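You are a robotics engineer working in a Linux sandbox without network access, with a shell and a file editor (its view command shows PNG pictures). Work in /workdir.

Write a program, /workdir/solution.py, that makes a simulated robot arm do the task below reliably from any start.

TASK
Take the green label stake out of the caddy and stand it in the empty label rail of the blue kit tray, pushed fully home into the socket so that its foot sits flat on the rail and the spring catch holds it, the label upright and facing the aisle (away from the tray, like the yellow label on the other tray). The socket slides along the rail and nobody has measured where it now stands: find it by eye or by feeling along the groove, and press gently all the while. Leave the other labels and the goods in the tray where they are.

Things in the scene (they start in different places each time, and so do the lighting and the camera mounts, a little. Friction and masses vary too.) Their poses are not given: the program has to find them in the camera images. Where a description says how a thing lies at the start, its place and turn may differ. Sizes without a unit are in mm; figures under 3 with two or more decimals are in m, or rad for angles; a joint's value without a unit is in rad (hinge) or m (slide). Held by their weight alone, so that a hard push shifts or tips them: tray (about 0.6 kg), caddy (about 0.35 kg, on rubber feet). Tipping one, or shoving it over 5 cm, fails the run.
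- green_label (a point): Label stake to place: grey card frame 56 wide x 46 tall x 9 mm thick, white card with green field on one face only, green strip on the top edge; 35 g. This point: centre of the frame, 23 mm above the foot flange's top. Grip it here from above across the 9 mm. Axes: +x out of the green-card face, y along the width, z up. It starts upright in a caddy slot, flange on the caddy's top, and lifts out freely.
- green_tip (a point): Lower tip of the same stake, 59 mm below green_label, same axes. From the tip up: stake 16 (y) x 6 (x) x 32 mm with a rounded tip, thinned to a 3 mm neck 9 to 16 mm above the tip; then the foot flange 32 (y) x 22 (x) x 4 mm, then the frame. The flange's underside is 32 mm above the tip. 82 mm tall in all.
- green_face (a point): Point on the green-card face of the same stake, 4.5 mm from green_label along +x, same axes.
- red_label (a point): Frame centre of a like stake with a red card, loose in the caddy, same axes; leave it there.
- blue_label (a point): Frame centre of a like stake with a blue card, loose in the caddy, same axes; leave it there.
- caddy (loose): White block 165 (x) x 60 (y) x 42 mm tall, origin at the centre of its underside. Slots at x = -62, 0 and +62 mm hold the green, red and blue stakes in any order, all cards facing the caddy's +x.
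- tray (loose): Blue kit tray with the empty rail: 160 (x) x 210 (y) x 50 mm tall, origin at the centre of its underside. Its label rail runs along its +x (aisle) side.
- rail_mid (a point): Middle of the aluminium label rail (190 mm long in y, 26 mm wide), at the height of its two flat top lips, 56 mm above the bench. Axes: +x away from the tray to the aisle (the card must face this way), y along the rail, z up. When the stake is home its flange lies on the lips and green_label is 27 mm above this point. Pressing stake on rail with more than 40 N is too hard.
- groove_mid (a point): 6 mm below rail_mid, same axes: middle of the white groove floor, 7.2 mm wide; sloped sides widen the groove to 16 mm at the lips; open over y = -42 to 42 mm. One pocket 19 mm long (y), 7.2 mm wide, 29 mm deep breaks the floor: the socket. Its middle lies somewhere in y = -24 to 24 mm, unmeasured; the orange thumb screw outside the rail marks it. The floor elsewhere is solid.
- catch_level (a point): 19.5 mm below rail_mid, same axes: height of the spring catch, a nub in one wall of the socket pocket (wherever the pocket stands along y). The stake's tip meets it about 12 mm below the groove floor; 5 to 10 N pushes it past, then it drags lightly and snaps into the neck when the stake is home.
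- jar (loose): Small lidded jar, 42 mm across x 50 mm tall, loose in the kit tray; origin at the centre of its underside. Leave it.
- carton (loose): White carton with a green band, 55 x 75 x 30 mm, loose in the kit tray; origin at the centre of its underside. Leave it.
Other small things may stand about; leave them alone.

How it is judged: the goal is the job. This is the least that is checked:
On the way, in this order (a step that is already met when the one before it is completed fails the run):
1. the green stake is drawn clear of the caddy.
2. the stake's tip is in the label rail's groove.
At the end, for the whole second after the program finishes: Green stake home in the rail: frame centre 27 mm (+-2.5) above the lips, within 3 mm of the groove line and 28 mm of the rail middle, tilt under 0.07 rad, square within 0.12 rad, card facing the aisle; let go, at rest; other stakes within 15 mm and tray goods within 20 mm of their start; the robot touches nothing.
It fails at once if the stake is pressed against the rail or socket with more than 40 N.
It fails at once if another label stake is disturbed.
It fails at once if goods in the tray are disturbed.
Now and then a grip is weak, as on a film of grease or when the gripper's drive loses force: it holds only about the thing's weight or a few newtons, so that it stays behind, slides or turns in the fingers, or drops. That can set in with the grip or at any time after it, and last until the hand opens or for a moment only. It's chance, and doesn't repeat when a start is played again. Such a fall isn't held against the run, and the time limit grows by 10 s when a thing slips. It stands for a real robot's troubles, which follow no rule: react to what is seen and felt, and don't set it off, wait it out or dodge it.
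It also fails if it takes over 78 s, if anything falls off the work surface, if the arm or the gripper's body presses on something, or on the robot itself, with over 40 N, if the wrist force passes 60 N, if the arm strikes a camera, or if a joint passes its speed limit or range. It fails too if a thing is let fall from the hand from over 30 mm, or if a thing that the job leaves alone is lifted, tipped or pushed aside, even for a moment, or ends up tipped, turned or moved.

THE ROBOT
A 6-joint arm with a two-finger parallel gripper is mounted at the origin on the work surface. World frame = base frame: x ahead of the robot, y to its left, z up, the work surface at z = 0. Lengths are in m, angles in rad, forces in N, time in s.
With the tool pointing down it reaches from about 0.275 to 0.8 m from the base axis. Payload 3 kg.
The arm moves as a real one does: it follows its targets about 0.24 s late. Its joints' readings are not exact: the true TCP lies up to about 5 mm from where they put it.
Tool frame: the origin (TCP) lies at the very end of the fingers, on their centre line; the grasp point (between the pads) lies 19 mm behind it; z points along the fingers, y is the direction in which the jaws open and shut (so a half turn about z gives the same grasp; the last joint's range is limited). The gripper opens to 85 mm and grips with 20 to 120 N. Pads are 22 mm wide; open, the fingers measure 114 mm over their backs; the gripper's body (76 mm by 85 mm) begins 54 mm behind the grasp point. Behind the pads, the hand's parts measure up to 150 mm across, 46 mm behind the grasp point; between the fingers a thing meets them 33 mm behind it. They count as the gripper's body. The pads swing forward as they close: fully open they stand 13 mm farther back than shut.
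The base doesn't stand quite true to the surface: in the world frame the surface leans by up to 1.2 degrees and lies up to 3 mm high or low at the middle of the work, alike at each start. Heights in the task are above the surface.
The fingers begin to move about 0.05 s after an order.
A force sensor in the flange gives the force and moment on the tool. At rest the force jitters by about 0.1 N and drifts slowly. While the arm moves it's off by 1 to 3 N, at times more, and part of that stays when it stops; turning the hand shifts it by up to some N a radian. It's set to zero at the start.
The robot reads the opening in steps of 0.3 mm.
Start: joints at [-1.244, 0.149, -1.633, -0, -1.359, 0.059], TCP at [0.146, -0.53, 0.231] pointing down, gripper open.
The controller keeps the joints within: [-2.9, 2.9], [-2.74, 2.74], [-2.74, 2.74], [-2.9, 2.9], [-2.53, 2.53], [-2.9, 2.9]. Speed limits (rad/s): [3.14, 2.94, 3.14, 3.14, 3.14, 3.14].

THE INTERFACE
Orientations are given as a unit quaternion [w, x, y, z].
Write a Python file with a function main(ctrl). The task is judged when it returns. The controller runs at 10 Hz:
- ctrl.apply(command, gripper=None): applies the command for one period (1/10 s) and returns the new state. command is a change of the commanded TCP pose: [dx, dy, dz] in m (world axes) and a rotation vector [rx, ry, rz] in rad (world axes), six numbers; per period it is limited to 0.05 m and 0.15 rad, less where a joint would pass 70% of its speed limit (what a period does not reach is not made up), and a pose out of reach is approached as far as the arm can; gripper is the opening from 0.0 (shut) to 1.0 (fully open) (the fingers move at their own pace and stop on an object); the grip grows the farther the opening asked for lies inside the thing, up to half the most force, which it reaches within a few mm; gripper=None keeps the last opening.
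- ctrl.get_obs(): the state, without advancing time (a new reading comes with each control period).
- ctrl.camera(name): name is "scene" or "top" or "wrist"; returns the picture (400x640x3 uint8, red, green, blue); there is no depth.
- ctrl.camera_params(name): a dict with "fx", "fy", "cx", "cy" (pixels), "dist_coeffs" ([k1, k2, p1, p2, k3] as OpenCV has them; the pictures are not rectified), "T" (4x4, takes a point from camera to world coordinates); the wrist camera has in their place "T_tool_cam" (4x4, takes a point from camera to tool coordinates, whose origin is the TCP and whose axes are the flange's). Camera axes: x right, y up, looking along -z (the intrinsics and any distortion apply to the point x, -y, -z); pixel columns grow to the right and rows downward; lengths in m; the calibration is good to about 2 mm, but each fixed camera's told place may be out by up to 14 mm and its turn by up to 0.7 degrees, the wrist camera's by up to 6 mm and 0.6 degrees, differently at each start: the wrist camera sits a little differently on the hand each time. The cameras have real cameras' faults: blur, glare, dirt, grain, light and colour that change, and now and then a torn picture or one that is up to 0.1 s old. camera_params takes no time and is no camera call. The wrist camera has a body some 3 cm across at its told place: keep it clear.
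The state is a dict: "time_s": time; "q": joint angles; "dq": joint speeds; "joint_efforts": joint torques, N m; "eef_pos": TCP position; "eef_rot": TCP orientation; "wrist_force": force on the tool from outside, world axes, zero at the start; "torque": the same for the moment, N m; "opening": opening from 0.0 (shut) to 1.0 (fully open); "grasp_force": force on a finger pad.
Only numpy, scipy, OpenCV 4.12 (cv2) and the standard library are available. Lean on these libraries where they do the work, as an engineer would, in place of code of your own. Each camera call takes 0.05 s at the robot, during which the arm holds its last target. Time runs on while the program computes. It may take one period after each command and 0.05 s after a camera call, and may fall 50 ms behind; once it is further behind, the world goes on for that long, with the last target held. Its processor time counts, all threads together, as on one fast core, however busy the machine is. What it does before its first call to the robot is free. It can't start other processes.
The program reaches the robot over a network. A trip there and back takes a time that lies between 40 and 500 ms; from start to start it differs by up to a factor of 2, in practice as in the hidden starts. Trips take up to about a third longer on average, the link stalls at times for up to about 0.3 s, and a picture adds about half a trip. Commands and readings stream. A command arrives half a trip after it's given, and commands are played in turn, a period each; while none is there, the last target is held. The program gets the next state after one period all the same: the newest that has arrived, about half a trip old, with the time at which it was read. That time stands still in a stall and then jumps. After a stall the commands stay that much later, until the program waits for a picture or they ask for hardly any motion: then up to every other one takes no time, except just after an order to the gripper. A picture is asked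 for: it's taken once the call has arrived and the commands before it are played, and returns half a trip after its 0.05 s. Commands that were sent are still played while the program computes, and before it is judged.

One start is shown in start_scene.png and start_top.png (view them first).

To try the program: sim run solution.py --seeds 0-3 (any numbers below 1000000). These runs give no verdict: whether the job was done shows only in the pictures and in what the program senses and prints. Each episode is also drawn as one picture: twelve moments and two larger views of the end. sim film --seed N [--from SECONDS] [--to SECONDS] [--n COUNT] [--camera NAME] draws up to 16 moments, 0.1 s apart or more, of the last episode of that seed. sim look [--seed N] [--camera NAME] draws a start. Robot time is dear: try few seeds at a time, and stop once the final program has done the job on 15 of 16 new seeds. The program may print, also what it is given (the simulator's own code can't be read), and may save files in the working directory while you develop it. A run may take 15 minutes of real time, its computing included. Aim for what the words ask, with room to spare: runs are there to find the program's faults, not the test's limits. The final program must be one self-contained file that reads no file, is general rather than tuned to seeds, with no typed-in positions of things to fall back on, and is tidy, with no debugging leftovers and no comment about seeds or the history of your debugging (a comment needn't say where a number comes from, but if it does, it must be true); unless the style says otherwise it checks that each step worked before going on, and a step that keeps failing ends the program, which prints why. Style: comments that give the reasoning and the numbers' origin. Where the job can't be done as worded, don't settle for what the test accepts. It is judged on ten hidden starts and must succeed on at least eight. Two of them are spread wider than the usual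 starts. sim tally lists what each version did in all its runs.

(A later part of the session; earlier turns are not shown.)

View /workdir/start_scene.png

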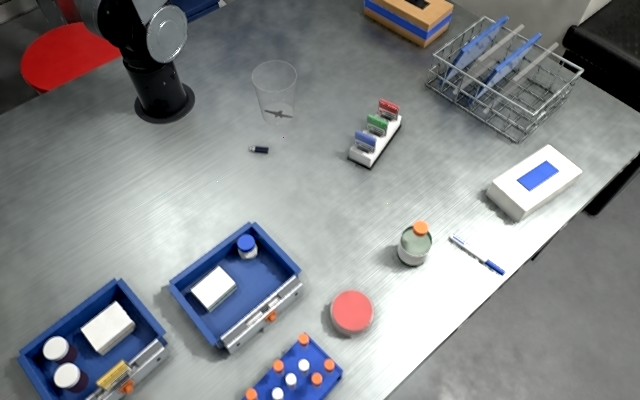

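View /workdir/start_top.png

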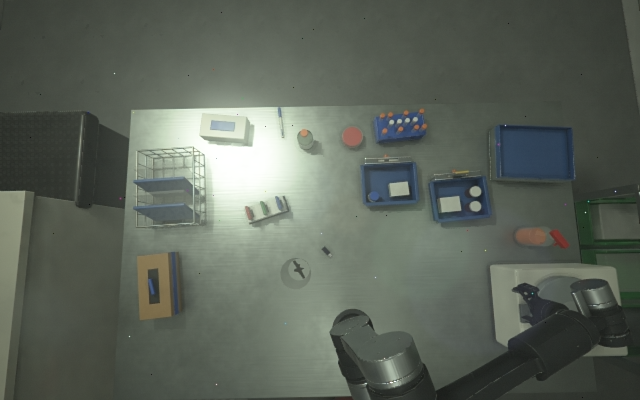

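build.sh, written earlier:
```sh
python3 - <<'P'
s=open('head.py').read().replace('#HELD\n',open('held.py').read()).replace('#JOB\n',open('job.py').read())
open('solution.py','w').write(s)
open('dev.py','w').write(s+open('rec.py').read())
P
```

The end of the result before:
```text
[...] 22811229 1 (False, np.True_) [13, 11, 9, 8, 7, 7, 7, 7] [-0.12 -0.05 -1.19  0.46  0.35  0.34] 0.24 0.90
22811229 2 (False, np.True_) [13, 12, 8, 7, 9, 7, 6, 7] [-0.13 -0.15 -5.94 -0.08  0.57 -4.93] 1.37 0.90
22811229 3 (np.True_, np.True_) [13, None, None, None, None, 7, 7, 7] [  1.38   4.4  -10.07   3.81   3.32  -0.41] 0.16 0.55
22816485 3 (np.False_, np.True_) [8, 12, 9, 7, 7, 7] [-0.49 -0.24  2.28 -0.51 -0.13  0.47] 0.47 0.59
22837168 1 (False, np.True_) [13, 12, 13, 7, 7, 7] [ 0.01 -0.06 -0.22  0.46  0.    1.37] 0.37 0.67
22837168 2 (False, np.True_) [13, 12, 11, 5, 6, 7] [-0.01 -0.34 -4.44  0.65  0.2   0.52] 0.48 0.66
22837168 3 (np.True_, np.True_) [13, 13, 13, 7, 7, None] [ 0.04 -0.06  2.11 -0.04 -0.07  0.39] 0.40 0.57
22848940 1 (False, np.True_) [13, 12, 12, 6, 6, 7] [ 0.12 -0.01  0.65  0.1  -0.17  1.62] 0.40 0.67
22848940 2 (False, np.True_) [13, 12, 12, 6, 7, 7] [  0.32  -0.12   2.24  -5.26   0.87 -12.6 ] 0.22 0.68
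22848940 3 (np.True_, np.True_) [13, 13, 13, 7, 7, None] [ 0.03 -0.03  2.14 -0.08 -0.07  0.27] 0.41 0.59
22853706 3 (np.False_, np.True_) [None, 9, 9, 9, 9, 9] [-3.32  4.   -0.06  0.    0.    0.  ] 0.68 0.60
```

```bash
cd /workdir; python3 - <<'E'
s=open('head.py').read()
s=s.replace("np.float32(0.6 * np.percentile","np.float32(0.7 * np.percentile")
s=s.replace('"blue", 50 * MM, 0.06, 0.18)','"blue", 50 * MM, 0.04, 0.16)').replace('"yellow", 95 * MM, 0.08, 0.2)','"yellow", 95 * MM, 0.06, 0.18)').replace('"orange", 40 * MM, 0.1, 0.25)','"orange", 40 * MM, 0.05, 0.2)')
s=s.replace('''            score = fit.max() ** 2 * min(map_at(orange, area).sum(), 4) / (4 + map_at(yellow, area).sum())
            if fit.max() > 0.3 and score > best:''','''            score = fit.max() ** 2 * min(map_at(orange, area).sum(), 8) / (8 + map_at(yellow, area).sum())
            # Only the two kit trays come near the best fit; racks and other blue things do not.
            if fit.max() > max(0.6 * scores.max(), 0.12) and score > best:''')
s=s.replace("ndimage.gaussian_filter1d(profile, 2.5, order=1) * MM / step","ndimage.gaussian_filter1d(profile, max(2.5, slack / 6), order=1) * MM / step")
s=s.replace('1, STRIP_LENGTH, 1.5 * MM, "green", 1, 6 * MM)','1, STRIP_LENGTH, 2.5 * MM, "green", 1, 5 * MM)')
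open('head.py','w').write(s)
E
sh build.sh; python3 t8.py; python3 t9.py
cat > t10.py <<'E'
from t4 import *
import glob
fs=sorted(glob.glob('d/r_*'))
for f in fs:
    D=pickle.load(open(f,'rb')); S=D['shots']; P=D['params']
    views=[View(s[1],P[s[0]],P[s[0]]['T']) for s in S[:2]]
    a=find_rail(views); b=find_stakes(views)[0]; o=[]
    for v in views:
        r=find_rail([v]); s=find_stakes([v])
        o+=[r is not None and round(1e3*np.linalg.norm((r-a)[:2,3])), s is not None and round(1e3*np.linalg.norm((s[0]-b)[:2,3]))]
    print(o,end=' ')
E
python3 t10.py
```

```text
22753601 [13, 13, 12, 7, 7, 7] [695.29 -61.27  59.38] [486.94 353.67  92.02] 0.39 rough err [  1.65 -11.99] -2.9 [ 8.74 17.21] 1.9
22759788 [13, 13, 10, 7, 7, 7] [693.82 -25.88  60.18] [454.03 349.88  93.33] 0.07 rough err [-0.05  2.84] -0.5 [3.96 1.9 ] -2.0
22759935 [12, 10, 10, 7, 7, 7] [ 615.11 -155.52   61.53] [536.53 219.51  94.45] 0.38 rough err [  7.11 -18.25] 0.3 [-4.73 -2.05] -2.6
22760234 [12, 12, 12, 7, 7, 7] [ 492.7  -173.28   61.45] [481.44 314.1   93.84] 0.11 rough err [-5.09 11.68] 0.7 [-2.19 -8.49] 2.3
22760513 [12, 11, 10, 7, 7, 7] [ 662.12 -114.37   61.12] [534.09 251.23  94.1 ] 0.35 rough err [  2.02 -24.81] -0.7 [10.26  6.09] -2.2
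22765814 [12, 11, 11, 7, 7, 7] [ 648.2  -179.73   61.57] [450.87 256.73  93.1 ] 0.30 rough err [-0.04  6.36] 0.7 [7.33 9.85] -2.3
22766052 [12, 10, 11, 7, 7, 7] [ 578.8  -199.51   64.19] [478.61 251.68  94.49] 0.07 rough err [-3.2  -3.51] 0.6 [ 6.57 -4.03] 0.2
22766251 [12, 11, 11, 7, 7, 7] [ 684.84 -107.87   59.69] [448.38 198.29  93.96] 0.24 rough err [10.78 -5.55] -0.0 [ 0.69 -6.57] -1.4
22804079 [13, 13, 11, 7, 7, 7] [693.89 -25.82  59.89] [454.15 349.95  93.5 ] 0.09 rough err [0.02 2.91] -0.5 [3.94 1.77] -2.0
22810167 [12, 10, 9, 7, 7, 7] [ 486.97 -183.69   62.33] [519.24 109.02  96.01] 0.08 rough err [  7.68 -26.4 ] 0.7 [-2.46 10.23] -2.0
22810459 [13, 12, 13, 12, 11, 11] [ 616.1  -141.32   62.59] [566. 272.  92.] 0.17 rough err [7.32 9.36] 2.1 [0. 0.] 0.0
22810461 [13, 12, 12, 7, 7, 7] [518.56  -4.32  59.34] [539.18 150.76  95.28] 0.29 rough err [11.91 17.23] 1.2 [-6.17 -8.59] -0.4
22811229 [13, 11, 10, 9, 10, 7, 7, 7] [ 518.63 -204.66   61.68] [479.85 195.53  93.  ] 0.16 rough err [ 4.63 -8.66] 0.0 [ -0.38 -12.99] -3.4
22816485 [12, 12, 10, 7, 7, 7] [ 601.32 -188.74   62.05] [625.77 216.95  92.62] 0.34 rough err [-9.31 11.21] -1.4 [ 4.04 -3.3 ] -2.4
22837168 [13, 13, 13, 7, 7, 7] [ 615.97 -141.42   61.83] [571.4  266.53  92.75] 0.42 rough err [7.19 9.27] 2.0 [-3.88 -6.63] 3.2
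22848940 [13, 13, 13, 7, 7, 7] [ 615.94 -141.43   61.68] [571.37 266.57  93.11] 0.43 rough err [7.15 9.27] 2.0 [-3.85 -6.59] 3.2
22853706 [11, 9, 9, 9, 9, 9] [539.96 -28.45  58.3 ] [418. 404.  92.] 0.67 rough err [ 10.27 -33.04] -1.4 [0. 0.] 0.0
22753601 3 (np.False_, np.True_) [10, 10, 7, 7, 7, 7] [-0.07  0.13  1.29 -0.18  0.01  0.09] 0.48 0.55
22759788 1 (np.True_, np.True_) [13, 13, 11, 6, 6, 6] [-0.04 -0.09 -2.12  0.72  0.75  2.33] 0.21 0.67
22759788 2 (np.True_, np.True_) [13, 13, 12, 7, 6, 7] [-0.12  0.06  4.64 -1.59 -0.6  -3.76] 0.13 0.64
22759935 1 (np.False_, np.True_) [12, 10, 10, 7, 6, 7] [ 0.03 -0.17  1.71 -0.41  0.46  2.21] 0.37 0.60
22759935 2 (np.True_, np.True_) [12, 10, 12, 6, 7, 7] [0.19 0.04 0.92 0.83 0.57 1.62] 0.24 0.65
22760234 1 (np.True_, np.True_) [12, 12, 12, 7, 7, 7] [-0.04  0.12 -0.36  0.47  0.61  2.39] 0.08 0.63
22760234 2 (np.True_, np.True_) [12, 12, 10, 6, 7, 6] [ 0.05 -0.09  2.54 -1.15 -0.26 -2.31] 0.15 0.69
22760513 1 (np.False_, np.True_) [12, 10, 10, 7, 6, 7] [-0.01 -0.18 -1.4   0.34  0.15 -0.45] 0.30 0.60
22760513 2 (np.False_, np.True_) [12, 10, 11, 6, 7, 7] [-0.   -0.2   0.62 -0.31 -0.21 -0.84] 0.23 0.64
22766251 1 (np.False_, np.True_) [12, 11, 11, 7, 7, 7] [0.05 0.02 0.07 0.08 0.38 0.2 ] 0.23 0.54
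22766251 2 (np.False_, np.True_) [12, 11, 11, 7, 7, 7] [-0.06  0.   -0.98  0.14  0.41 -0.27] 0.29 0.41
22804079 1 (np.True_, np.True_) [13, 13, 12, 6, 7, 6] [-0.17 -0.04 -4.74  0.05  0.41  1.18] 0.09 0.45
22810167 1 (np.True_, np.True_) [12, 10, 9, 7, 7, 7] [ 0.06 -0.03 -1.9   0.    0.18 -0.69] 0.12 0.43
22810167 2 (np.True_, np.True_) [12, 10, 9, 6, 7, 7] [ 0.01 -0.07  2.61  0.24  0.25  0.33] 0.14 0.42
22810459 1 (np.False_, np.True_) [13, 13, 13, 12, 11, 10] [ 0.22  0.07 -0.45  0.    0.    0.  ] 0.21 0.60
22810459 2 (np.False_, np.True_) [13, 12, 12, 12, 11, 10] [ 0.03  0.06 -1.05  0.    0.    0.  ] 0.33 0.59
22810461 3 (np.True_, np.True_) [None, 12, 12, 7, 7, 7] [-0.33 -0.41  0.16 -0.85  0.04 -0.72] 0.33 0.49
22811229 2 (np.True_, np.True_) [13, 12, 8, 7, 10, 7, 7, 7] [ -0.    -5.42 -72.83  -7.09   0.05   2.17] 1.11 1.03
22811229 3 (np.True_, np.True_) [13, None, None, None, None, 7, 7, 7] [  1.4    4.42 -10.1    3.82   3.31  -0.55] 0.16 0.64
22816485 3 (np.True_, np.True_) [8, 12, 9, 7, 7, 7] [-0.49 -0.24  2.19 -0.56 -0.12  0.12] 0.47 0.64
22837168 1 (np.False_, np.True_) [13, 12, 13, 7, 7, 7] [ 0.01 -0.06  0.36  0.55 -0.02  1.51] 0.41 0.74
22837168 2 (np.False_, np.True_) [13, 12, 11, 6, 6, 6] [-0.07 -0.33 -2.97 -0.08  0.39 -1.42] 0.49 0.76
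22837168 3 (np.True_, np.True_) [13, 13, 13, 7, 7, None] [ 0.04 -0.05  1.94 -0.03 -0.06  0.33] 0.40 0.63
22848940 1 (np.False_, np.True_) [13, 12, 12, 6, 7, 7] [ 0.17 -0.03  1.02 -1.29  0.1  -2.49] 0.48 0.77
22848940 3 (np.True_, np.True_) [13, 13, 13, 7, 7, None] [ 0.02 -0.01  1.95 -0.06 -0.05  0.23] 0.41 0.65
22853706 3 (np.True_, np.True_) [None, 9, 9, 9, 9, 9] [-3.32  3.99 -0.05  0.    0.    0.  ] 0.68 0.61
[4, 0, 6, 0] [13, 4, 10, 8] [8, 6, 9, 13] [4, 4, 4, 4] [0, 4, 288, 6] [12, 13, 12, 8] [8, 9, 8, 14] [6, 0, 6, 18] [13, 4, 9, 18] [11, 0, 8, 20] [0, 13, 12, 4] [8, 4, 397, 0] [6, 4, 315, 0] [8, 4, 397, 0] [9, 11, 8, 20] [9, 6, 14, 14] [6, 4, 8, 6] [26, 9, 339, 13] [9, 9, 14, 9] [0, 4, 6, 4] [6, 6, 13, 11] [9, 11, 8, 20] [0, 8, 309, 9] [8, 0, 12, 16] [4, 0, 454, 12] [4, 11, 14, 9] [9, 4, 1, 4] [8, 0, 12, 16] [8, 0, 12, 16] [6, 0, 449, 8]
```

```bash
cd /workdir; sed 's/            # Only the two kit trays.*/            DBG.append((round(float(score),3),round(float(fit.max()),2),round(float(map_at(orange, area).sum()),1),round(float(map_at(yellow, area).sum()),1),centre.round(2).tolist())) if fit.max()>0.6*scores.max() else 0/' solution.py > dbg.py; echo "DBG=[]" >> dbg.py
python3 - <<'E'
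import glob,pickle
from dbg import *
exec(open('t9.py').read().split('res={}')[0].split('import glob,time')[1])
for f in sorted(glob.glob('d/r_*')):
    D=pickle.load(open(f,'rb')); S=D['shots']; P=D['params']
    for k in ((0,1) if f[4:-4] in ('22759935','22760513','22766251','22810459') else (0,)):
        DBG.clear(); find_rail([View(deg(s[1],k),P[s[0]],P[s[0]]['T']) for s in S[:2]]); print(k,sorted(DBG,reverse=True)[:3])
E
```

```text
0 [(0.427, 0.65, 22.4, 0.0, [0.49, -0.12]), (0.049, 0.55, 43.7, 42.2, [0.51, -0.45]), (0.0, 0.65, 0.0, 0.0, [0.49, -0.12])]
0 [(0.361, 0.61, 25.5, 0.2, [0.43, -0.04]), (0.042, 0.56, 50.2, 51.9, [0.51, -0.46]), (0.0, 0.61, 0.0, 0.0, [0.43, -0.04])]
0 [(0.361, 0.6, 20.5, 0.0, [0.57, -0.15]), (0.0, 0.6, 0.0, 0.0, [0.57, -0.15]), (0.0, 0.52, 0.0, 0.0, [0.51, -0.4])]
0 [(0.493, 0.7, 14.1, 0.0, [0.51, -0.18]), (0.072, 0.49, 11.7, 19.1, [0.49, -0.37]), (0.059, 0.62, 39.3, 44.7, [0.49, -0.45])]
0 [(0.478, 0.69, 12.5, 0.0, [0.59, -0.18]), (0.054, 0.64, 32.1, 52.0, [0.51, -0.45]), (0.0, 0.69, 0.0, 0.0, [0.59, -0.18])]
0 [(0.295, 0.54, 25.9, 0.0, [0.49, -0.12]), (0.069, 0.48, 2.4, 0.0, [0.52, -0.4]), (0.0, 0.54, 0.0, 0.0, [0.49, -0.12])]
0 [(0.306, 0.68, 18.9, 4.2, [0.6, -0.16]), (0.031, 0.52, 22.8, 63.3, [0.52, -0.45]), (0.0, 0.68, 0.0, 0.0, [0.6, -0.16])]
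0 [(0.499, 0.71, 17.1, 0.0, [0.56, -0.14]), (0.047, 0.62, 14.1, 58.2, [0.5, -0.46]), (0.0, 0.71, 0.0, 0.0, [0.56, -0.14])]
0 [(0.456, 0.68, 19.1, 0.0, [0.43, -0.13]), (0.079, 0.64, 17.3, 33.3, [0.51, -0.44]), (0.0, 0.68, 0.0, 0.0, [0.43, -0.13])]
0 [(0.351, 0.59, 19.4, 0.0, [0.58, -0.07]), (0.033, 0.46, 41.0, 43.2, [0.51, -0.44]), (0.0, 0.59, 0.0, 0.0, [0.58, -0.07])]
0 [(0.49, 0.7, 17.7, 0.0, [0.5, -0.12]), (0.042, 0.59, 25.2, 59.4, [0.51, -0.44]), (0.0, 0.7, 0.0, 0.0, [0.5, -0.12])]
0 [(0.406, 0.64, 16.3, 0.0, [0.59, -0.08]), (0.049, 0.57, 39.2, 45.2, [0.51, -0.44]), (0.0, 0.64, 0.0, 0.0, [0.59, -0.08])]
0 [(0.513, 0.72, 14.5, 0.0, [0.54, -0.1]), (0.066, 0.65, 19.2, 43.9, [0.51, -0.44]), (0.0, 0.72, 0.0, 0.0, [0.54, -0.1])]
0 [(0.406, 0.64, 16.3, 0.0, [0.59, -0.08]), (0.049, 0.57, 39.2, 45.2, [0.51, -0.44]), (0.0, 0.64, 0.0, 0.0, [0.59, -0.08])]
0 [(0.371, 0.61, 17.0, 0.0, [0.59, -0.02]), (0.056, 0.45, 14.5, 21.6, [0.51, -0.43]), (0.0, 0.61, 0.0, 0.0, [0.59, -0.02])]
0 [(0.332, 0.58, 20.5, 0.0, [0.51, -0.13]), (0.045, 0.6, 41.1, 56.5, [0.51, -0.45]), (0.0, 0.6, 0.0, 0.0, [0.51, -0.45])]
1 [(0.053, 0.3, 4.8, 0.0, [0.51, -0.16]), (0.039, 0.24, 5.7, 0.1, [0.74, -0.18]), (0.008, 0.18, 11.0, 26.6, [0.51, -0.46])]
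0 [(0.339, 0.58, 19.9, 0.0, [0.4, -0.16]), (0.06, 0.66, 37.3, 50.9, [0.52, -0.44]), (0.0, 0.66, 0.0, 0.0, [0.52, -0.44])]
0 [(0.278, 0.53, 16.0, 0.0, [0.57, -0.06]), (0.004, 0.46, 0.2, 0.0, [0.51, -0.4]), (0.0, 0.53, 0.0, 0.0, [0.57, -0.06])]
1 [(0.124, 0.35, 10.5, 0.0, [0.55, -0.08]), (0.004, 0.3, 0.4, 0.0, [0.51, -0.4]), (0.0, 0.35, 0.0, 0.1, [0.55, -0.08])]
0 [(0.325, 0.57, 19.4, 0.0, [0.55, -0.16]), (0.035, 0.47, 1.3, 0.0, [0.52, -0.41]), (0.0, 0.57, 0.0, 0.0, [0.55, -0.16])]
0 [(0.422, 0.7, 21.5, 1.3, [0.48, -0.2]), (0.0, 0.7, 0.0, 0.0, [0.48, -0.2])]
0 [(0.464, 0.68, 16.3, 0.0, [0.57, -0.11]), (0.047, 0.56, 50.0, 45.0, [0.5, -0.44]), (0.0, 0.68, 0.0, 0.0, [0.57, -0.11])]
1 [(0.15, 0.4, 11.1, 0.4, [0.57, -0.14]), (0.0, 0.4, 0.0, 0.0, [0.57, -0.14])]
0 [(0.371, 0.61, 17.0, 0.0, [0.59, -0.02]), (0.056, 0.45, 14.5, 21.6, [0.51, -0.43]), (0.0, 0.61, 0.0, 0.0, [0.59, -0.02])]
0 [(0.48, 0.7, 21.3, 0.1, [0.38, -0.15]), (0.06, 0.6, 45.3, 39.2, [0.5, -0.45]), (0.0, 0.7, 0.0, 0.0, [0.38, -0.15])]
0 [(0.404, 0.64, 14.5, 0.0, [0.51, -0.16]), (0.041, 0.58, 21.2, 57.9, [0.5, -0.44]), (0.0, 0.64, 0.0, 0.0, [0.51, -0.16])]
1 [(0.001, 0.16, 0.3, 0.9, [0.74, 0.51]), (0.001, 0.16, 0.2, 0.8, [0.77, 0.58]), (0.0, 0.22, 0.0, 0.0, [0.83, -0.21])]
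0 [(0.409, 0.64, 21.0, 0.0, [0.41, 0.01]), (0.046, 0.59, 38.4, 54.0, [0.5, -0.45]), (0.0, 0.64, 0.0, 0.0, [0.41, 0.01])]
0 [(0.448, 0.67, 21.0, 0.0, [0.41, -0.2]), (0.049, 0.6, 33.4, 51.6, [0.51, -0.45]), (0.0, 0.67, 0.0, 0.0, [0.41, -0.2])]
0 [(0.433, 0.66, 14.4, 0.0, [0.51, -0.19]), (0.193, 0.51, 11.1, 2.7, [0.51, -0.38]), (0.086, 0.55, 30.3, 19.7, [0.52, -0.44])]
0 [(0.404, 0.64, 14.5, 0.0, [0.51, -0.16]), (0.041, 0.58, 21.2, 57.9, [0.5, -0.44]), (0.0, 0.64, 0.0, 0.0, [0.51, -0.16])]
0 [(0.404, 0.64, 14.5, 0.0, [0.51, -0.16]), (0.041, 0.58, 21.2, 57.9, [0.5, -0.44]), (0.0, 0.64, 0.0, 0.0, [0.51, -0.16])]
0 [(0.498, 0.71, 20.0, 0.0, [0.44, 0.03]), (0.05, 0.54, 24.3, 38.7, [0.51, -0.43]), (0.0, 0.71, 0.0, 0.0, [0.44, 0.03])]
```

```bash
cd /workdir; python3 - <<'E'
s=open('head.py').read()
a=s.index("        fit = scores[:, i, j]"); b=s.index("                # The rail's middle lies 100")
s=s[:a]+'''        fit = scores[:, i, j]
        # Only the two kit trays come near the best fit; racks and other blue things do not.
        if fit.max() < max(0.6 * scores.max(), 0.12):
            continue
        # In cells, a screw covers about 20 and the other tray's label about 50 (measured).
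        label = map_at(yellow, centre + grid[np.linalg.norm(grid, axis=-1) < 150 * MM]).sum()
        for yaw in yaws[fit.argmax()] + np.array([0, np.pi]):
            screw = map_at(orange, centre + beside @ turn(yaw)[:2, :2].T).sum()
            score = fit.max() ** 2 * min(screw, 8) / (8 + label)
            if score > best:
'''+s[b:]
open('head.py','w').write(s)
E
sh build.sh; python3 t10.py; cat solution.py f2.txt rec.py > f2.py; sim run f2.py --seeds 28
```

```text
[4, 0, 6, 0] [13, 4, 10, 8] [8, 6, 9, 13] [4, 4, 4, 4] [0, 4, 288, 6] [12, 13, 12, 8] [8, 9, 8, 14] [6, 0, 6, 18] [13, 4, 9, 18] [11, 0, 8, 20] [0, 13, 12, 4] [8, 4, 397, 0] [6, 4, 315, 0] [8, 4, 397, 0] [9, 11, 8, 20] [9, 6, 14, 14] [6, 4, 8, 6] [26, 9, 339, 13] [9, 9, 14, 9] [0, 4, 6, 4] [6, 6, 13, 11] [9, 11, 8, 20] [0, 8, 309, 9] [8, 0, 12, 16] [4, 0, 454, 12] [4, 11, 14, 9] [9, 4, 1, 4] [8, 0, 12, 16] [8, 0, 12, 16] [6, 0, 449, 8] seed 28: ran (43.42 s, 0.39 s of it while the program computed)
  peaks (forces smoothed over 0.04 s; joint_speed as a share of its limit): {'wrist_N': 15.56, 'joint_speed': 0.52}
  printed:
     14.8 s  socket at [ 0.5398 -0.0287  0.059 ], yaw -0.287; stake at [0.4261 0.3897 0.0915], yaw -1.626; misfit 0.47 mm
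     21.8 s  the stake has slid 35.2 mm in the fingers
     23.2 s  it hangs 42.5 mm low and leans 0.060 rad
     24.6 s  the stake has slid 42.0 mm in the fingers
     31.4 s  pressed the tip to -12.7 mm with 13.6 N
     31.7 s  the stake has slid 42.5 mm in the fingers
     34.3 s  pressed the tip to -13.2 mm with 13.5 N
     42.1 s  stopped: the stake is not to be seen standing where it was let go
    d/r_22900148.pkl
seed 28 drawn, picture: /workdir/pics/film_35_28.png
1 run
```

```bash
cd /workdir; python3 - <<'E'
import pickle,cv2,numpy as np
D=pickle.load(open('d/r_22900148.pkl','rb'))
S=D['shots'][8:20]; print([round(s[3]['time_s'],1) for s in S])
ims=[cv2.resize(s[1][100:300,220:370],None,fx=2,fy=2) for s in S]
cv2.imwrite('m2.png',np.vstack([np.hstack(ims[:6]),np.hstack(ims[6:12])])[...,::-1])
for d,g,o in D['log'][180:340:4]: print('%.1f'%o['time_s'],'%.1f %.0f'%(o['opening']*85,o['grasp_force']),end=' | ')
E
```

View /workdir/m2.png

View /workdir/pics/film_35_28.png

```text
[17.8, 19.0, 21.8, 23.0, 23.2, 24.6, 31.7, 36.8, 37.0, 38.0, 38.1, 39.8]
20.2 8.4 59 | 20.6 8.4 59 | 21.0 6.3 59 | 21.4 6.3 59 | 22.0 6.3 59 | 22.4 6.3 59 | 22.8 6.3 59 | 23.6 6.3 59 | 24.0 6.3 59 | 24.4 6.3 59 | 25.0 6.3 59 | 25.4 6.3 59 | 25.8 6.3 59 | 26.2 6.3 59 | 26.6 6.3 59 | 27.0 6.3 59 | 27.4 6.3 59 | 27.8 6.3 59 | 28.2 6.3 59 | 28.6 6.3 59 | 29.0 6.3 59 | 29.4 6.3 59 | 29.8 6.3 59 | 30.2 6.3 59 | 30.6 6.3 60 | 31.0 6.3 60 | 31.4 6.3 61 | 32.0 6.3 61 | 32.4 6.3 61 | 32.8 6.3 61 | 33.2 6.3 61 | 33.6 6.3 61 | 34.0 6.3 61 | 34.4 6.3 61 | 34.8 29.9 0 | 35.2 29.9 0 | 35.5 29.9 0 | 36.0 56.6 0 | 36.4 85.0 0 | 37.2 85.0 0 |
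```

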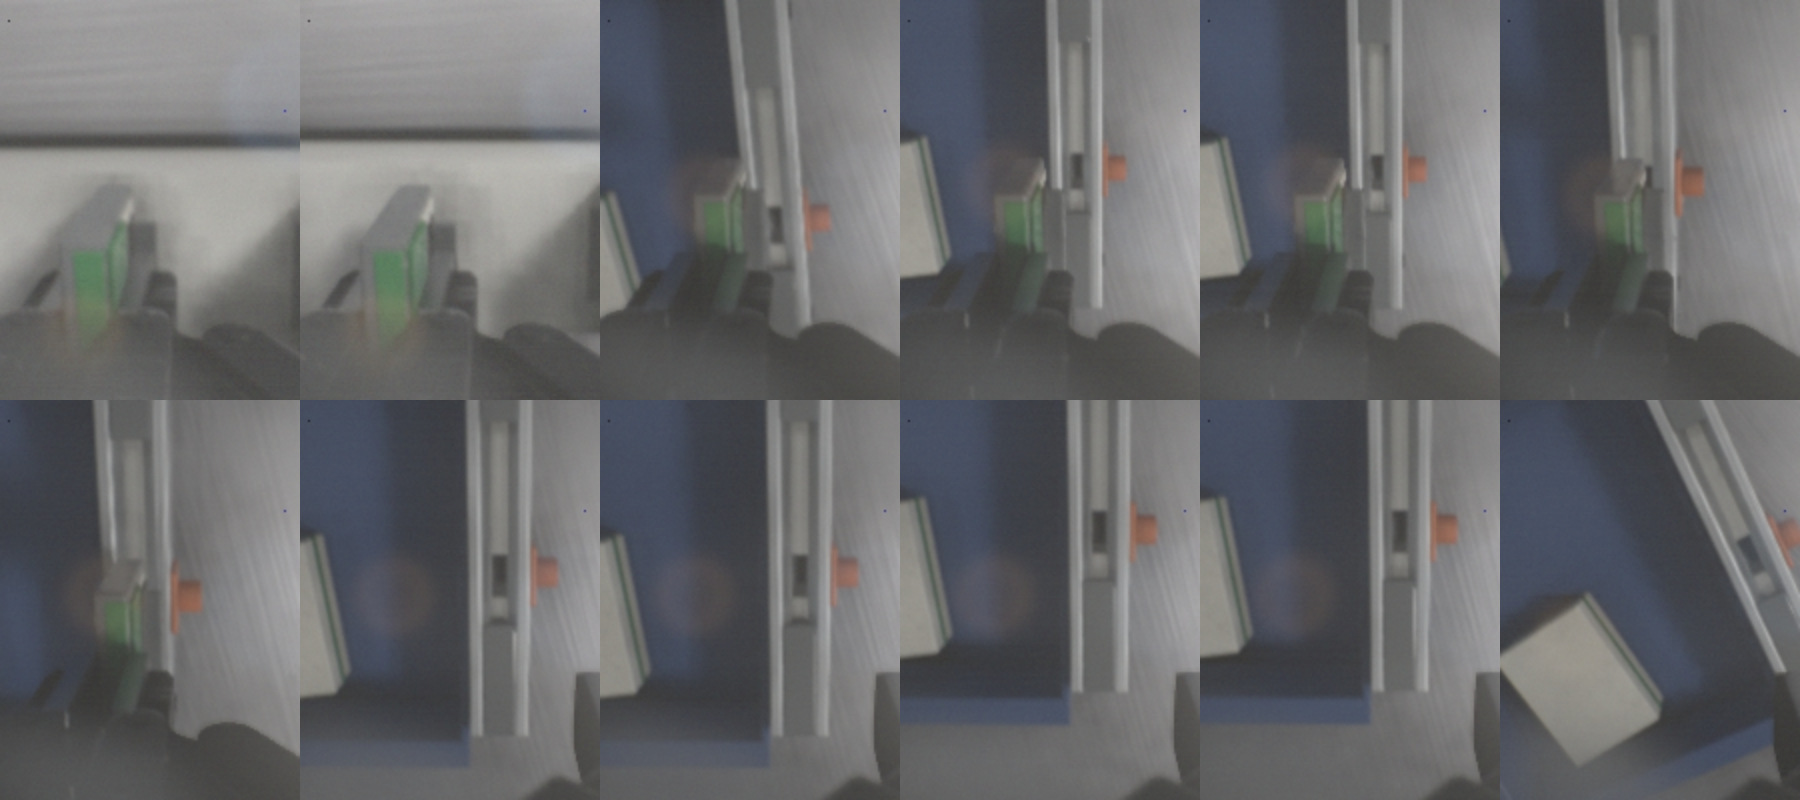

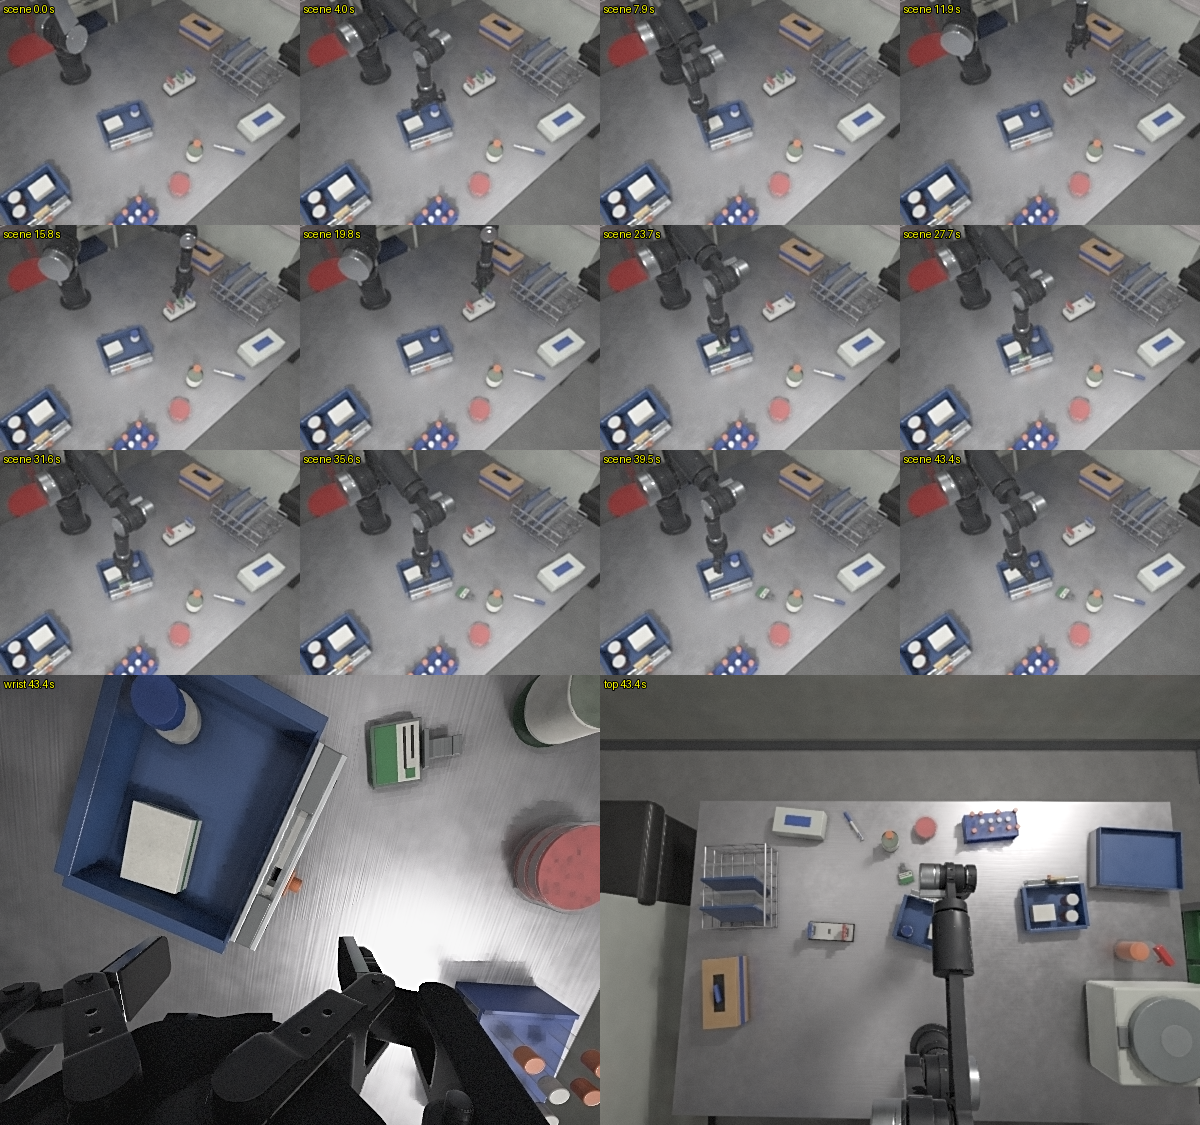

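```bash
cd /workdir; python3 - <<'E'
s=open('held.py').read()
s=s.replace("score = np.sqrt(np.maximum(score, 0) * np.maximum(corner, 0))","score = np.sqrt(np.maximum(score, 0) * np.where(corner > 0.05, corner, 0))")
open('held.py','w').write(s)
s=open('job.py').read()
s=s.replace("""        # The camera looks past the card from one side; from the tray's side, blue is farther in.
""","""        # Far enough in that the camera, which looks past the card from one side or the other,
        # sees the tray's floor behind it and not the shaded wall.
""").replace("-12 * MM if from_aisle else -45 * MM","-35 * MM if from_aisle else -70 * MM")
s=s.replace('''            height = self.tip_height(self.rail)
            if height < -2 * FLOOR_DEPTH:
                if height > -HOME_DEPTH + 5 * MM:
                    self.press((0, y, height), HARD_PUSH)
                return
''','''            if PAST_CATCH < self.tip_height(self.rail) < -2 * FLOOR_DEPTH:
                self.press((0, y, self.tip_height(self.rail)), HARD_PUSH)
                self.check_hold()
            if self.tip_height(self.rail) < PAST_CATCH:     # only then is it safe to let go
                return
''')
s=s.replace('''HOVER =''','''PAST_CATCH = -25 * MM   # the tip's height halfway between meeting the catch and home
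HOVER =''',1)
s=s.replace('''        if not self.check_hold():
            self.check_lean()
''','''        if not self.check_hold():
            self.check_lean()
            arm.move(self.tool_for_tip(self.rail, (0, 0, HOVER)), stop=self.lost)
''')
open('job.py','w').write(s)
E
sh build.sh; cat solution.py f2.txt rec.py > f2.py; sim run f2.py --seeds 28;  sed -n '/^# -* the job/,$p' solution.py
```

```text
seed 28: ran (57.68 s, 0.41 s of it while the program computed)
  peaks (forces smoothed over 0.04 s; joint_speed as a share of its limit): {'wrist_N': 11.67, 'joint_speed': 0.52}
  printed:
     14.7 s  socket at [ 0.5398 -0.0287  0.0582], yaw -0.289; stake at [0.426  0.3898 0.0912], yaw -1.629; misfit 0.38 mm
     17.8 s  poor grip: 8.9 mm, 1 N
     21.7 s  poor grip: 8.4 mm, 43 N
     27.9 s  the grip gave as the stake was drawn
     38.6 s  the stake has slid 35.8 mm in the fingers
     39.9 s  it hangs 34.5 mm low and leans -0.007 rad
     41.7 s  the stake has slid 34.2 mm in the fingers
     52.5 s  pressed the tip to -28.9 mm with 11.4 N
     52.8 s  the stake has slid 35.0 mm in the fingers
     56.3 s  the stake's top is [ 0.5  0.3 -0.6] mm from home
     56.3 s  done
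    d/r_22914808.pkl
seed 28 drawn, picture: /workdir/pics/film_36_28.png
1 run
# ---------------------------------------------------------------- the job

FIRM_GRIP = 45          # the shut jaws press with 60 N; a failing grip reads far less (measured)
PUSH = 14               # the catch takes 5 to 10 N
HARD_PUSH = 20          # for a stiff catch: half of what is allowed
PAST_CATCH = -25 * MM   # the tip's height halfway between meeting the catch and home
HOVER = 55 * MM         # the tip above the lips on arrival: clear even after the longest slide


class Job:
    def __init__(self, ctrl):
        self.arm = Arm(ctrl)
        self.rail = None
        self.stake = None           # where the stake stood when last seen free
        self.grasp = GRASP          # the tool in the stake frame, or that turned half round
        self.gripped = None         # the stake in the tool frame when the jaws had closed
        self.slide = self.lean = 0.0    # its slip in the fingers since then
        self.slide_zero = None      # the slide that the camera reads on the fresh grip
        self.lean_slide = 0.0       # the part of the slide it reads that is really the lean
        self.force_zero = np.zeros(3)

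    @property
    def held(self):
        return self.gripped @ slipped(self.slide, self.lean)

    @property
    def home(self):
        return self.rail @ shift(z=STAKE_LENGTH - HOME_DEPTH)

    # ------------------------------------------------------------ seeing

    def sight(self, see, guess, tool, **how):
        """Measure a body from a tool pose; (pose, marks, view) or None.

        A second picture gets past a torn one. Stepping aside gets past dirt on the lens, and
        swinging the hand about the camera brings less of a glare into the picture.
        """
        eye = pose(self.arm.mount[:3, 3])
        for aside in (shift(), shift(x=-18 * MM, z=-10 * MM),
                      *(eye @ turn(swing) @ shift(z=-20 * MM) @ inv(eye) for swing in (0.45, -0.45))):
            self.arm.go(tool @ aside, **how)
            how = {}
            for _ in range(2):
                view = self.arm.look()
                if found := see(view, guess):
                    return (*found, view)
        return None

    def stake_views(self, stake):
        """Two tool poses 60 mm apart in the card's plane, where only the strip shows green."""
        yaw = yaw_of(stake @ self.grasp)
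        return [self.arm.eye_over(stake, yaw, 0.18, ahead=ahead) for ahead in (55 * MM, -5 * MM)]

    def overview(self):
        """The rough poses of rail and stake, and the other stakes' places."""
        for _ in range(4):
            views = self.arm.look_fixed()
            rail, stakes = find_rail(views), find_stakes(views)
            if rail is not None and stakes:
                return (rail, *stakes)
        raise Failure("the fixed cameras do not show the " + ("caddy" if stakes is None else "kit tray"))

    def survey(self, rail, rough, others):
        """Measure rail and stake, and calibrate the wrist camera on the same pictures."""
        arm = self.arm
        bodies, sights = {"rail": rail, "stake": rough}, []

        def measure(name, see, tool, **how):
            found = self.sight(see, bodies[name], tool, **how)
            if found is None:
                raise Failure(f"the wrist camera does not make out the {name}")
            bodies[name], marks, view = found
            sights.append((name, view.tool, marks))
            return view

        # The camera is 143 mm behind the TCP, so these distances keep the fingers some 4 cm
        # above the thing looked at; the hop clears whatever stands between the two places.
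        measure("rail", see_rail, arm.eye_over(rail, yaw_of(rail), 0.21), hop=0.03)
        yaw = yaw_of(bodies["rail"]) + np.pi / 2
        measure("rail", see_rail, arm.eye_over(bodies["rail"], yaw, 0.2))
        # A step sideways gives the rail's height; on the tray's side nothing tall can stand.
        measure("rail", see_rail, arm.eye_over(bodies["rail"] @ shift(x=-55 * MM), yaw, 0.19))

        # Of the two equal grasps, take the one with the last joint nearer to mid-range.
        bearing = np.arctan2(rough[1, 3], rough[0, 3])
        yaw = bearing + wrap(2 * (yaw_of(rough) + np.pi / 2 - bearing)) / 2
        view = measure("stake", see_stake, arm.eye_over(rough, yaw, 0.19), hop=0.04)
        if not cards_face_x(view, bodies["stake"], rough, others):
            # The strip stays where it was seen; the stake turns half round about it.
            flip = shift(x=2 * STRIP_X) @ turn(np.pi)
            bodies["stake"] = bodies["stake"] @ flip
            sights[-1] = ("stake", view.tool, [m._replace(point=transform(flip, m.point)) for m in sights[-1][2]])
        if np.cos(yaw_of(bodies["stake"] @ GRASP) - yaw) < 0:
            self.grasp = GRASP @ turn(np.pi)
        else:
            self.grasp = GRASP
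        yaw = yaw_of(bodies["stake"] @ self.grasp)
        measure("stake", see_stake, arm.eye_over(bodies["stake"], yaw, 0.185, pitch=-0.4))
        measure("stake", see_stake, self.stake_views(bodies["stake"])[0])

        told = np.array(arm.lens["T_tool_cam"])
        mount, bodies, misfit = adjust(arm.lens, told, bodies, sights, [4 * MM] * 3 + [0.007] * 3)
        self.rail, self.stake = bodies["rail"], bodies["stake"]
        arm.say(f"socket at {self.rail[:3, 3].round(4)}, yaw {yaw_of(self.rail):.3f}; stake at "
                f"{self.stake[:3, 3].round(4)}, yaw {yaw_of(self.stake):.3f}; misfit {misfit / MM:.2f} mm")
        # Both stand on one bench, whose lean makes up to 12 mm between them.
        uneven = self.stake[2, 3] - TOP_IN_CADDY - (self.rail[2, 3] - LIP_HEIGHT)
        if misfit > 1 * MM or abs(uneven) > 15 * MM:
            raise Failure("the wrist camera's views disagree")
        arm.mount = mount

    def find_standing(self, guess):
        """The pose of the stake if it stands near the guess, else None."""
        arm, sights = self.arm, []
        for tool in self.stake_views(guess):
            found = self.sight(see_stake, guess, tool, gripper=1.0)     # ajar, a finger hides it
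            if found is None:
                return None
            sights.append(("stake", found[2].tool, found[1]))
        _, bodies, misfit = adjust(arm.lens, arm.mount, {"stake": guess}, sights, [1e-6] * 6)
        return bodies["stake"] if misfit < 1 * MM else None

    def read_slip(self, leans=(0.0,)):
        for _ in range(2):
            view = self.arm.look()
            if found := see_slip(view, view.tool @ self.gripped, leans):
                return found
        return None

    def check_hold(self):
        """Update the stake's seat in the fingers; returns whether it is still as it was gripped."""
        found = self.read_slip()
        if self.lost():
            raise Slipped("the stake is gone from the fingers")
        firm = self.arm.weakest > FIRM_GRIP
        # Glare can hide the strip. The grip force then has to speak alone, and every approach
        # that follows is guarded by force.
        if found is None or self.slide_zero is None:
            return firm
        slide = found[0] - self.slide_zero - self.lean_slide
        if abs(slide) < 1.2 * MM:               # the reading scatters by up to 0.8 mm (measured)
            slide = 0.0
        else:
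            self.arm.say(f"the stake has slid {slide / MM:.1f} mm in the fingers")
        self.slide = slide
        return firm and slide == 0

    def check_lean(self):
        """Measure slide and lean together, with the tray's blue behind the frame's lower corner."""
        arm = self.arm
        # Far enough in that the camera, which looks past the card from one side or the other,
        # sees the tray's floor behind it and not the shaded wall.
        from_aisle = (inv(self.rail) @ arm.target @ arm.mount)[0, 3] > 0
        arm.move(self.tool_for_tip(self.rail, (-35 * MM if from_aisle else -70 * MM, 0, HOVER)), stop=self.lost)
        arm.settle()
        plain, found = self.read_slip(), self.read_slip(np.arange(-0.3, 0.301, 0.0075))
        if plain and found:
            self.slide, self.lean = found[0] - (self.slide_zero or 0.0), found[1]
            self.lean_slide = plain[0] - found[0]
            arm.say(f"it hangs {self.slide / MM:.1f} mm low and leans {self.lean:.3f} rad")

    # ------------------------------------------------------------ handling

    def tip_height(self, frame):
        return (inv(frame) @ self.arm.tool @ self.held @ TIP)[2, 3]

    def tool_for_tip(self, frame, tip):
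        """The tool pose that holds the stake square to the frame, with its tip at a point of it."""
        return frame @ pose(tip) @ inv(TIP) @ inv(self.held)

    def lost(self):
        return self.arm.opening < 5 * MM

    def take_as_gripped(self, gripped):
        self.gripped = gripped
        self.slide = self.lean = self.lean_slide = 0.0

    def reach_down(self, stake, opening):
        """Bring the open jaws down astride the frame of a standing stake."""
        arm, goal = self.arm, stake @ self.grasp
        arm.go(shift(z=54 * MM) @ goal, within=2 * MM, gripper=opening)
        arm.move(goal, speed=0.1)
        arm.settle()
        if arm.miss(goal) > 4 * MM:
            raise Failure("the fingers do not get down to the stake")

    def grip(self):
        arm = self.arm
        for _ in range(3):
            self.reach_down(self.stake, AJAR)
            arm.set_jaws(0.0)
            # On the 9 mm frame the jaws read 8.4 mm (measured).
            if 6 * MM < arm.opening < 11 * MM and arm.obs["grasp_force"] > FIRM_GRIP:
                # The pads centre and square the card; along them it stays where it stood.
                x, _, z = (inv(arm.tool) @ self.stake)[:3, 3]
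                self.take_as_gripped(shift(x, 0, z - GRASP[2, 3]) @ inv(self.grasp))
                arm.weakest = arm.obs["grasp_force"]
                found = self.read_slip()
                self.slide_zero = found[0] if found else None
                return
            arm.say(f"poor grip: {arm.opening / MM:.1f} mm, {arm.obs['grasp_force']:.0f} N")
            if arm.opening >= 11 * MM:          # too deep: the fingers' ends are on the flange
                self.stake = self.stake @ shift(z=3 * MM)
            self.let_go()
        raise Failure("the jaws do not get a firm grip on the stake")

    def let_go(self):
        self.arm.set_jaws(AJAR)
        self.arm.move(shift(z=55 * MM) @ self.arm.target, speed=0.15)

    def draw(self):
        """Lift the stake part of the way; if the grip gives, set it back while the slot guides it."""
        arm, seated = self.arm, self.arm.target
        lift = 22 * MM                          # leaves 10 mm of the stake in the slot
        arm.move(shift(z=lift) @ seated, speed=0.06)
        arm.settle()
        if not self.check_hold():
            arm.move(shift(z=np.clip(self.slide + 3 * MM, 3 * MM, lift)) @ seated, speed=0.06)
            arm.settle()
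            raise Slipped("the grip gave as the stake was drawn")

    def carry(self):
        """Bring the stake over the socket."""
        arm = self.arm
        # The tip passes 25 mm above the other stakes, which leaves room for a slide on the way.
        if arm.move(self.tool_for_tip(self.stake, (0, 0, 25 * MM)), speed=0.2, stop=self.lost):
            arm.move(self.tool_for_tip(self.rail, (0, 0, HOVER)), stop=self.lost)
        if not self.check_hold():
            self.check_lean()
            arm.move(self.tool_for_tip(self.rail, (0, 0, HOVER)), stop=self.lost)

    def press(self, start, force):
        """Lower the tip from a point of the rail frame until it bears the force or gets no deeper.

        The arm yields about 1 mm per 10 N (measured) and its readings come some 0.4 s after the
        command. So the target never leads the measured pose by much more than the force calls
        for: however late the readings are, the push stays well below the 40 N allowed.
        """
        arm, tip = self.arm, np.array(start, float)
        # Even a stake that slides up to the fingers' ends is home before this depth.
        deepest = -HOME_DEPTH - FLANGE_GAP - self.slide - 3 * MM
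        heights, last_time, extra = [], None, 0.0
        for _ in range(250):
            if arm.obs["time_s"] != last_time:  # in a stall of the link, hold still
                last_time = arm.obs["time_s"]
                load = (arm.obs["wrist_force"] - self.force_zero) @ self.rail[:3, 2]
                heights.append(self.tip_height(self.rail))
                stuck = len(heights) > 5 and heights[-6] - heights[-1] < 0.25 * MM
                if (stuck and (load > 0.8 * force or extra > 2 * MM)) or heights[-1] < deepest or self.lost():
                    break
                # The joints' friction takes about 1 mm of the lead, and more when they have stuck.
                extra = extra + 0.1 * MM if stuck else 0.0
                lead = (1.1 + force / 10) * MM + extra
                # 5 mm/s when free, and 2 mm/s where the floor or the lips may stop the stake: the
                # joints' friction would keep up any overshoot of the force.
                hard_stop = abs(tip[2] + FLOOR_DEPTH) < 2.5 * MM or tip[2] < -HOME_DEPTH + 3 * MM
                advance = (0.2 if hard_stop else 0.5) * MM * (1 - load / force)
                tip[2] = max(tip[2] - advance, heights[-1] - lead)
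            arm.step(self.tool_for_tip(self.rail, tip))
        arm.say(f"pressed the tip to {heights[-1] / MM:.1f} mm with {load:.1f} N")
        # Take the lead back, or the hand would drop by it when the jaws open.
        arm.step(self.tool_for_tip(self.rail, (*tip[:2], heights[-1] - 0.5 * MM)))

    def zero_force(self):
        """The sensor's zero shifts with every move, so take it anew at rest before each contact."""
        readings = []
        for _ in range(3):
            self.arm.step()
            readings.append(self.arm.obs["wrist_force"])
        self.force_zero = np.mean(readings, axis=0)

    def insert(self):
        """Press the tip down where the socket was seen, or feel beside that until it enters."""
        arm = self.arm
        # The tip drops in from about 2 mm off the socket's middle, hence the 4 mm steps.
        for y in np.array([0, 4, -4, 8, -8, 12, -12]) * MM:
            arm.go(self.tool_for_tip(self.rail, (0, y, 4 * MM)), within=1.5 * MM, speed=0.12)
            self.check_hold()
            self.zero_force()
            self.press((0, y, self.tip_height(self.rail)), PUSH)
            self.check_hold()
            if PAST_CATCH < self.tip_height(self.rail) < -2 * FLOOR_DEPTH:
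                self.press((0, y, self.tip_height(self.rail)), HARD_PUSH)
                self.check_hold()
            if self.tip_height(self.rail) < PAST_CATCH:     # only then is it safe to let go
                return
            # Back off widely, since the joints do not follow small moves.
            arm.move(self.tool_for_tip(self.rail, (0, y, 25 * MM)), speed=0.1)
            arm.move(self.tool_for_tip(self.rail, (0, y + 25 * MM, 25 * MM)))
        raise Failure("the tip does not find the socket")

    def tamp(self):
        """Push a stake that stands high in the socket home by its flange.

        The jaws only guide the frame, so the socket is free to set a leaning stake upright.
        """
        arm = self.arm
        aside, _, height = (inv(self.home) @ self.stake)[:3, 3]
        # A leaning stake's top stands to one side, and one edge of its flange some mm higher.
        self.reach_down(self.home @ shift(z=height + 8 * MM), min(AJAR + 2 * abs(aside) / FULL_OPENING, 1.0))
        arm.set_jaws(11 * MM / FULL_OPENING)
        self.take_as_gripped(inv(self.grasp))
        self.slide = -FLANGE_GAP
        self.zero_force()
        self.press((0, 0, self.tip_height(self.rail)), HARD_PUSH)

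    def at_socket(self, T):
        return np.linalg.norm((inv(self.rail) @ T)[:2, 3]) < 28 * MM

    def run(self):
        arm = self.arm
        start, rough = arm.target, self.overview()
        try:
            self.survey(*rough)
        except Failure as failure:
            arm.say(f"{failure}; looking again")
            arm.go(start, hop=0.03)             # from there the arm hides nothing
            self.survey(*self.overview())

        for _ in range(4):
            tamping = self.at_socket(self.stake)
            try:
                if tamping:
                    self.tamp()
                else:
                    self.grip()
                    self.draw()
                    self.carry()
                    self.insert()
            except Slipped as slip:
                arm.say(slip)
            place = self.home if self.at_socket(arm.target) else self.stake
            self.let_go()
            self.stake = self.find_standing(place)
            if self.stake is None:
                raise Failure("the stake is not to be seen standing where it was let go")
            if self.at_socket(self.stake):
                off = (inv(self.home) @ self.stake)[:3, 3]
                arm.say(f"the stake's top is {(off / MM).round(1)} mm from home")
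                # The views give the height to about 2 mm. A stake that has borne the hard push
                # within 5 mm of home is past the catch, so what is left is their error.
                if off[2] < (5 if tamping else 2.5) * MM:
                    arm.say("done")
                    return
        raise Failure("the stake is not home after four tries")


def main(ctrl):
    job = Job(ctrl)
    try:
        job.run()
    except Failure as failure:
        job.arm.say(f"stopped: {failure}")
```

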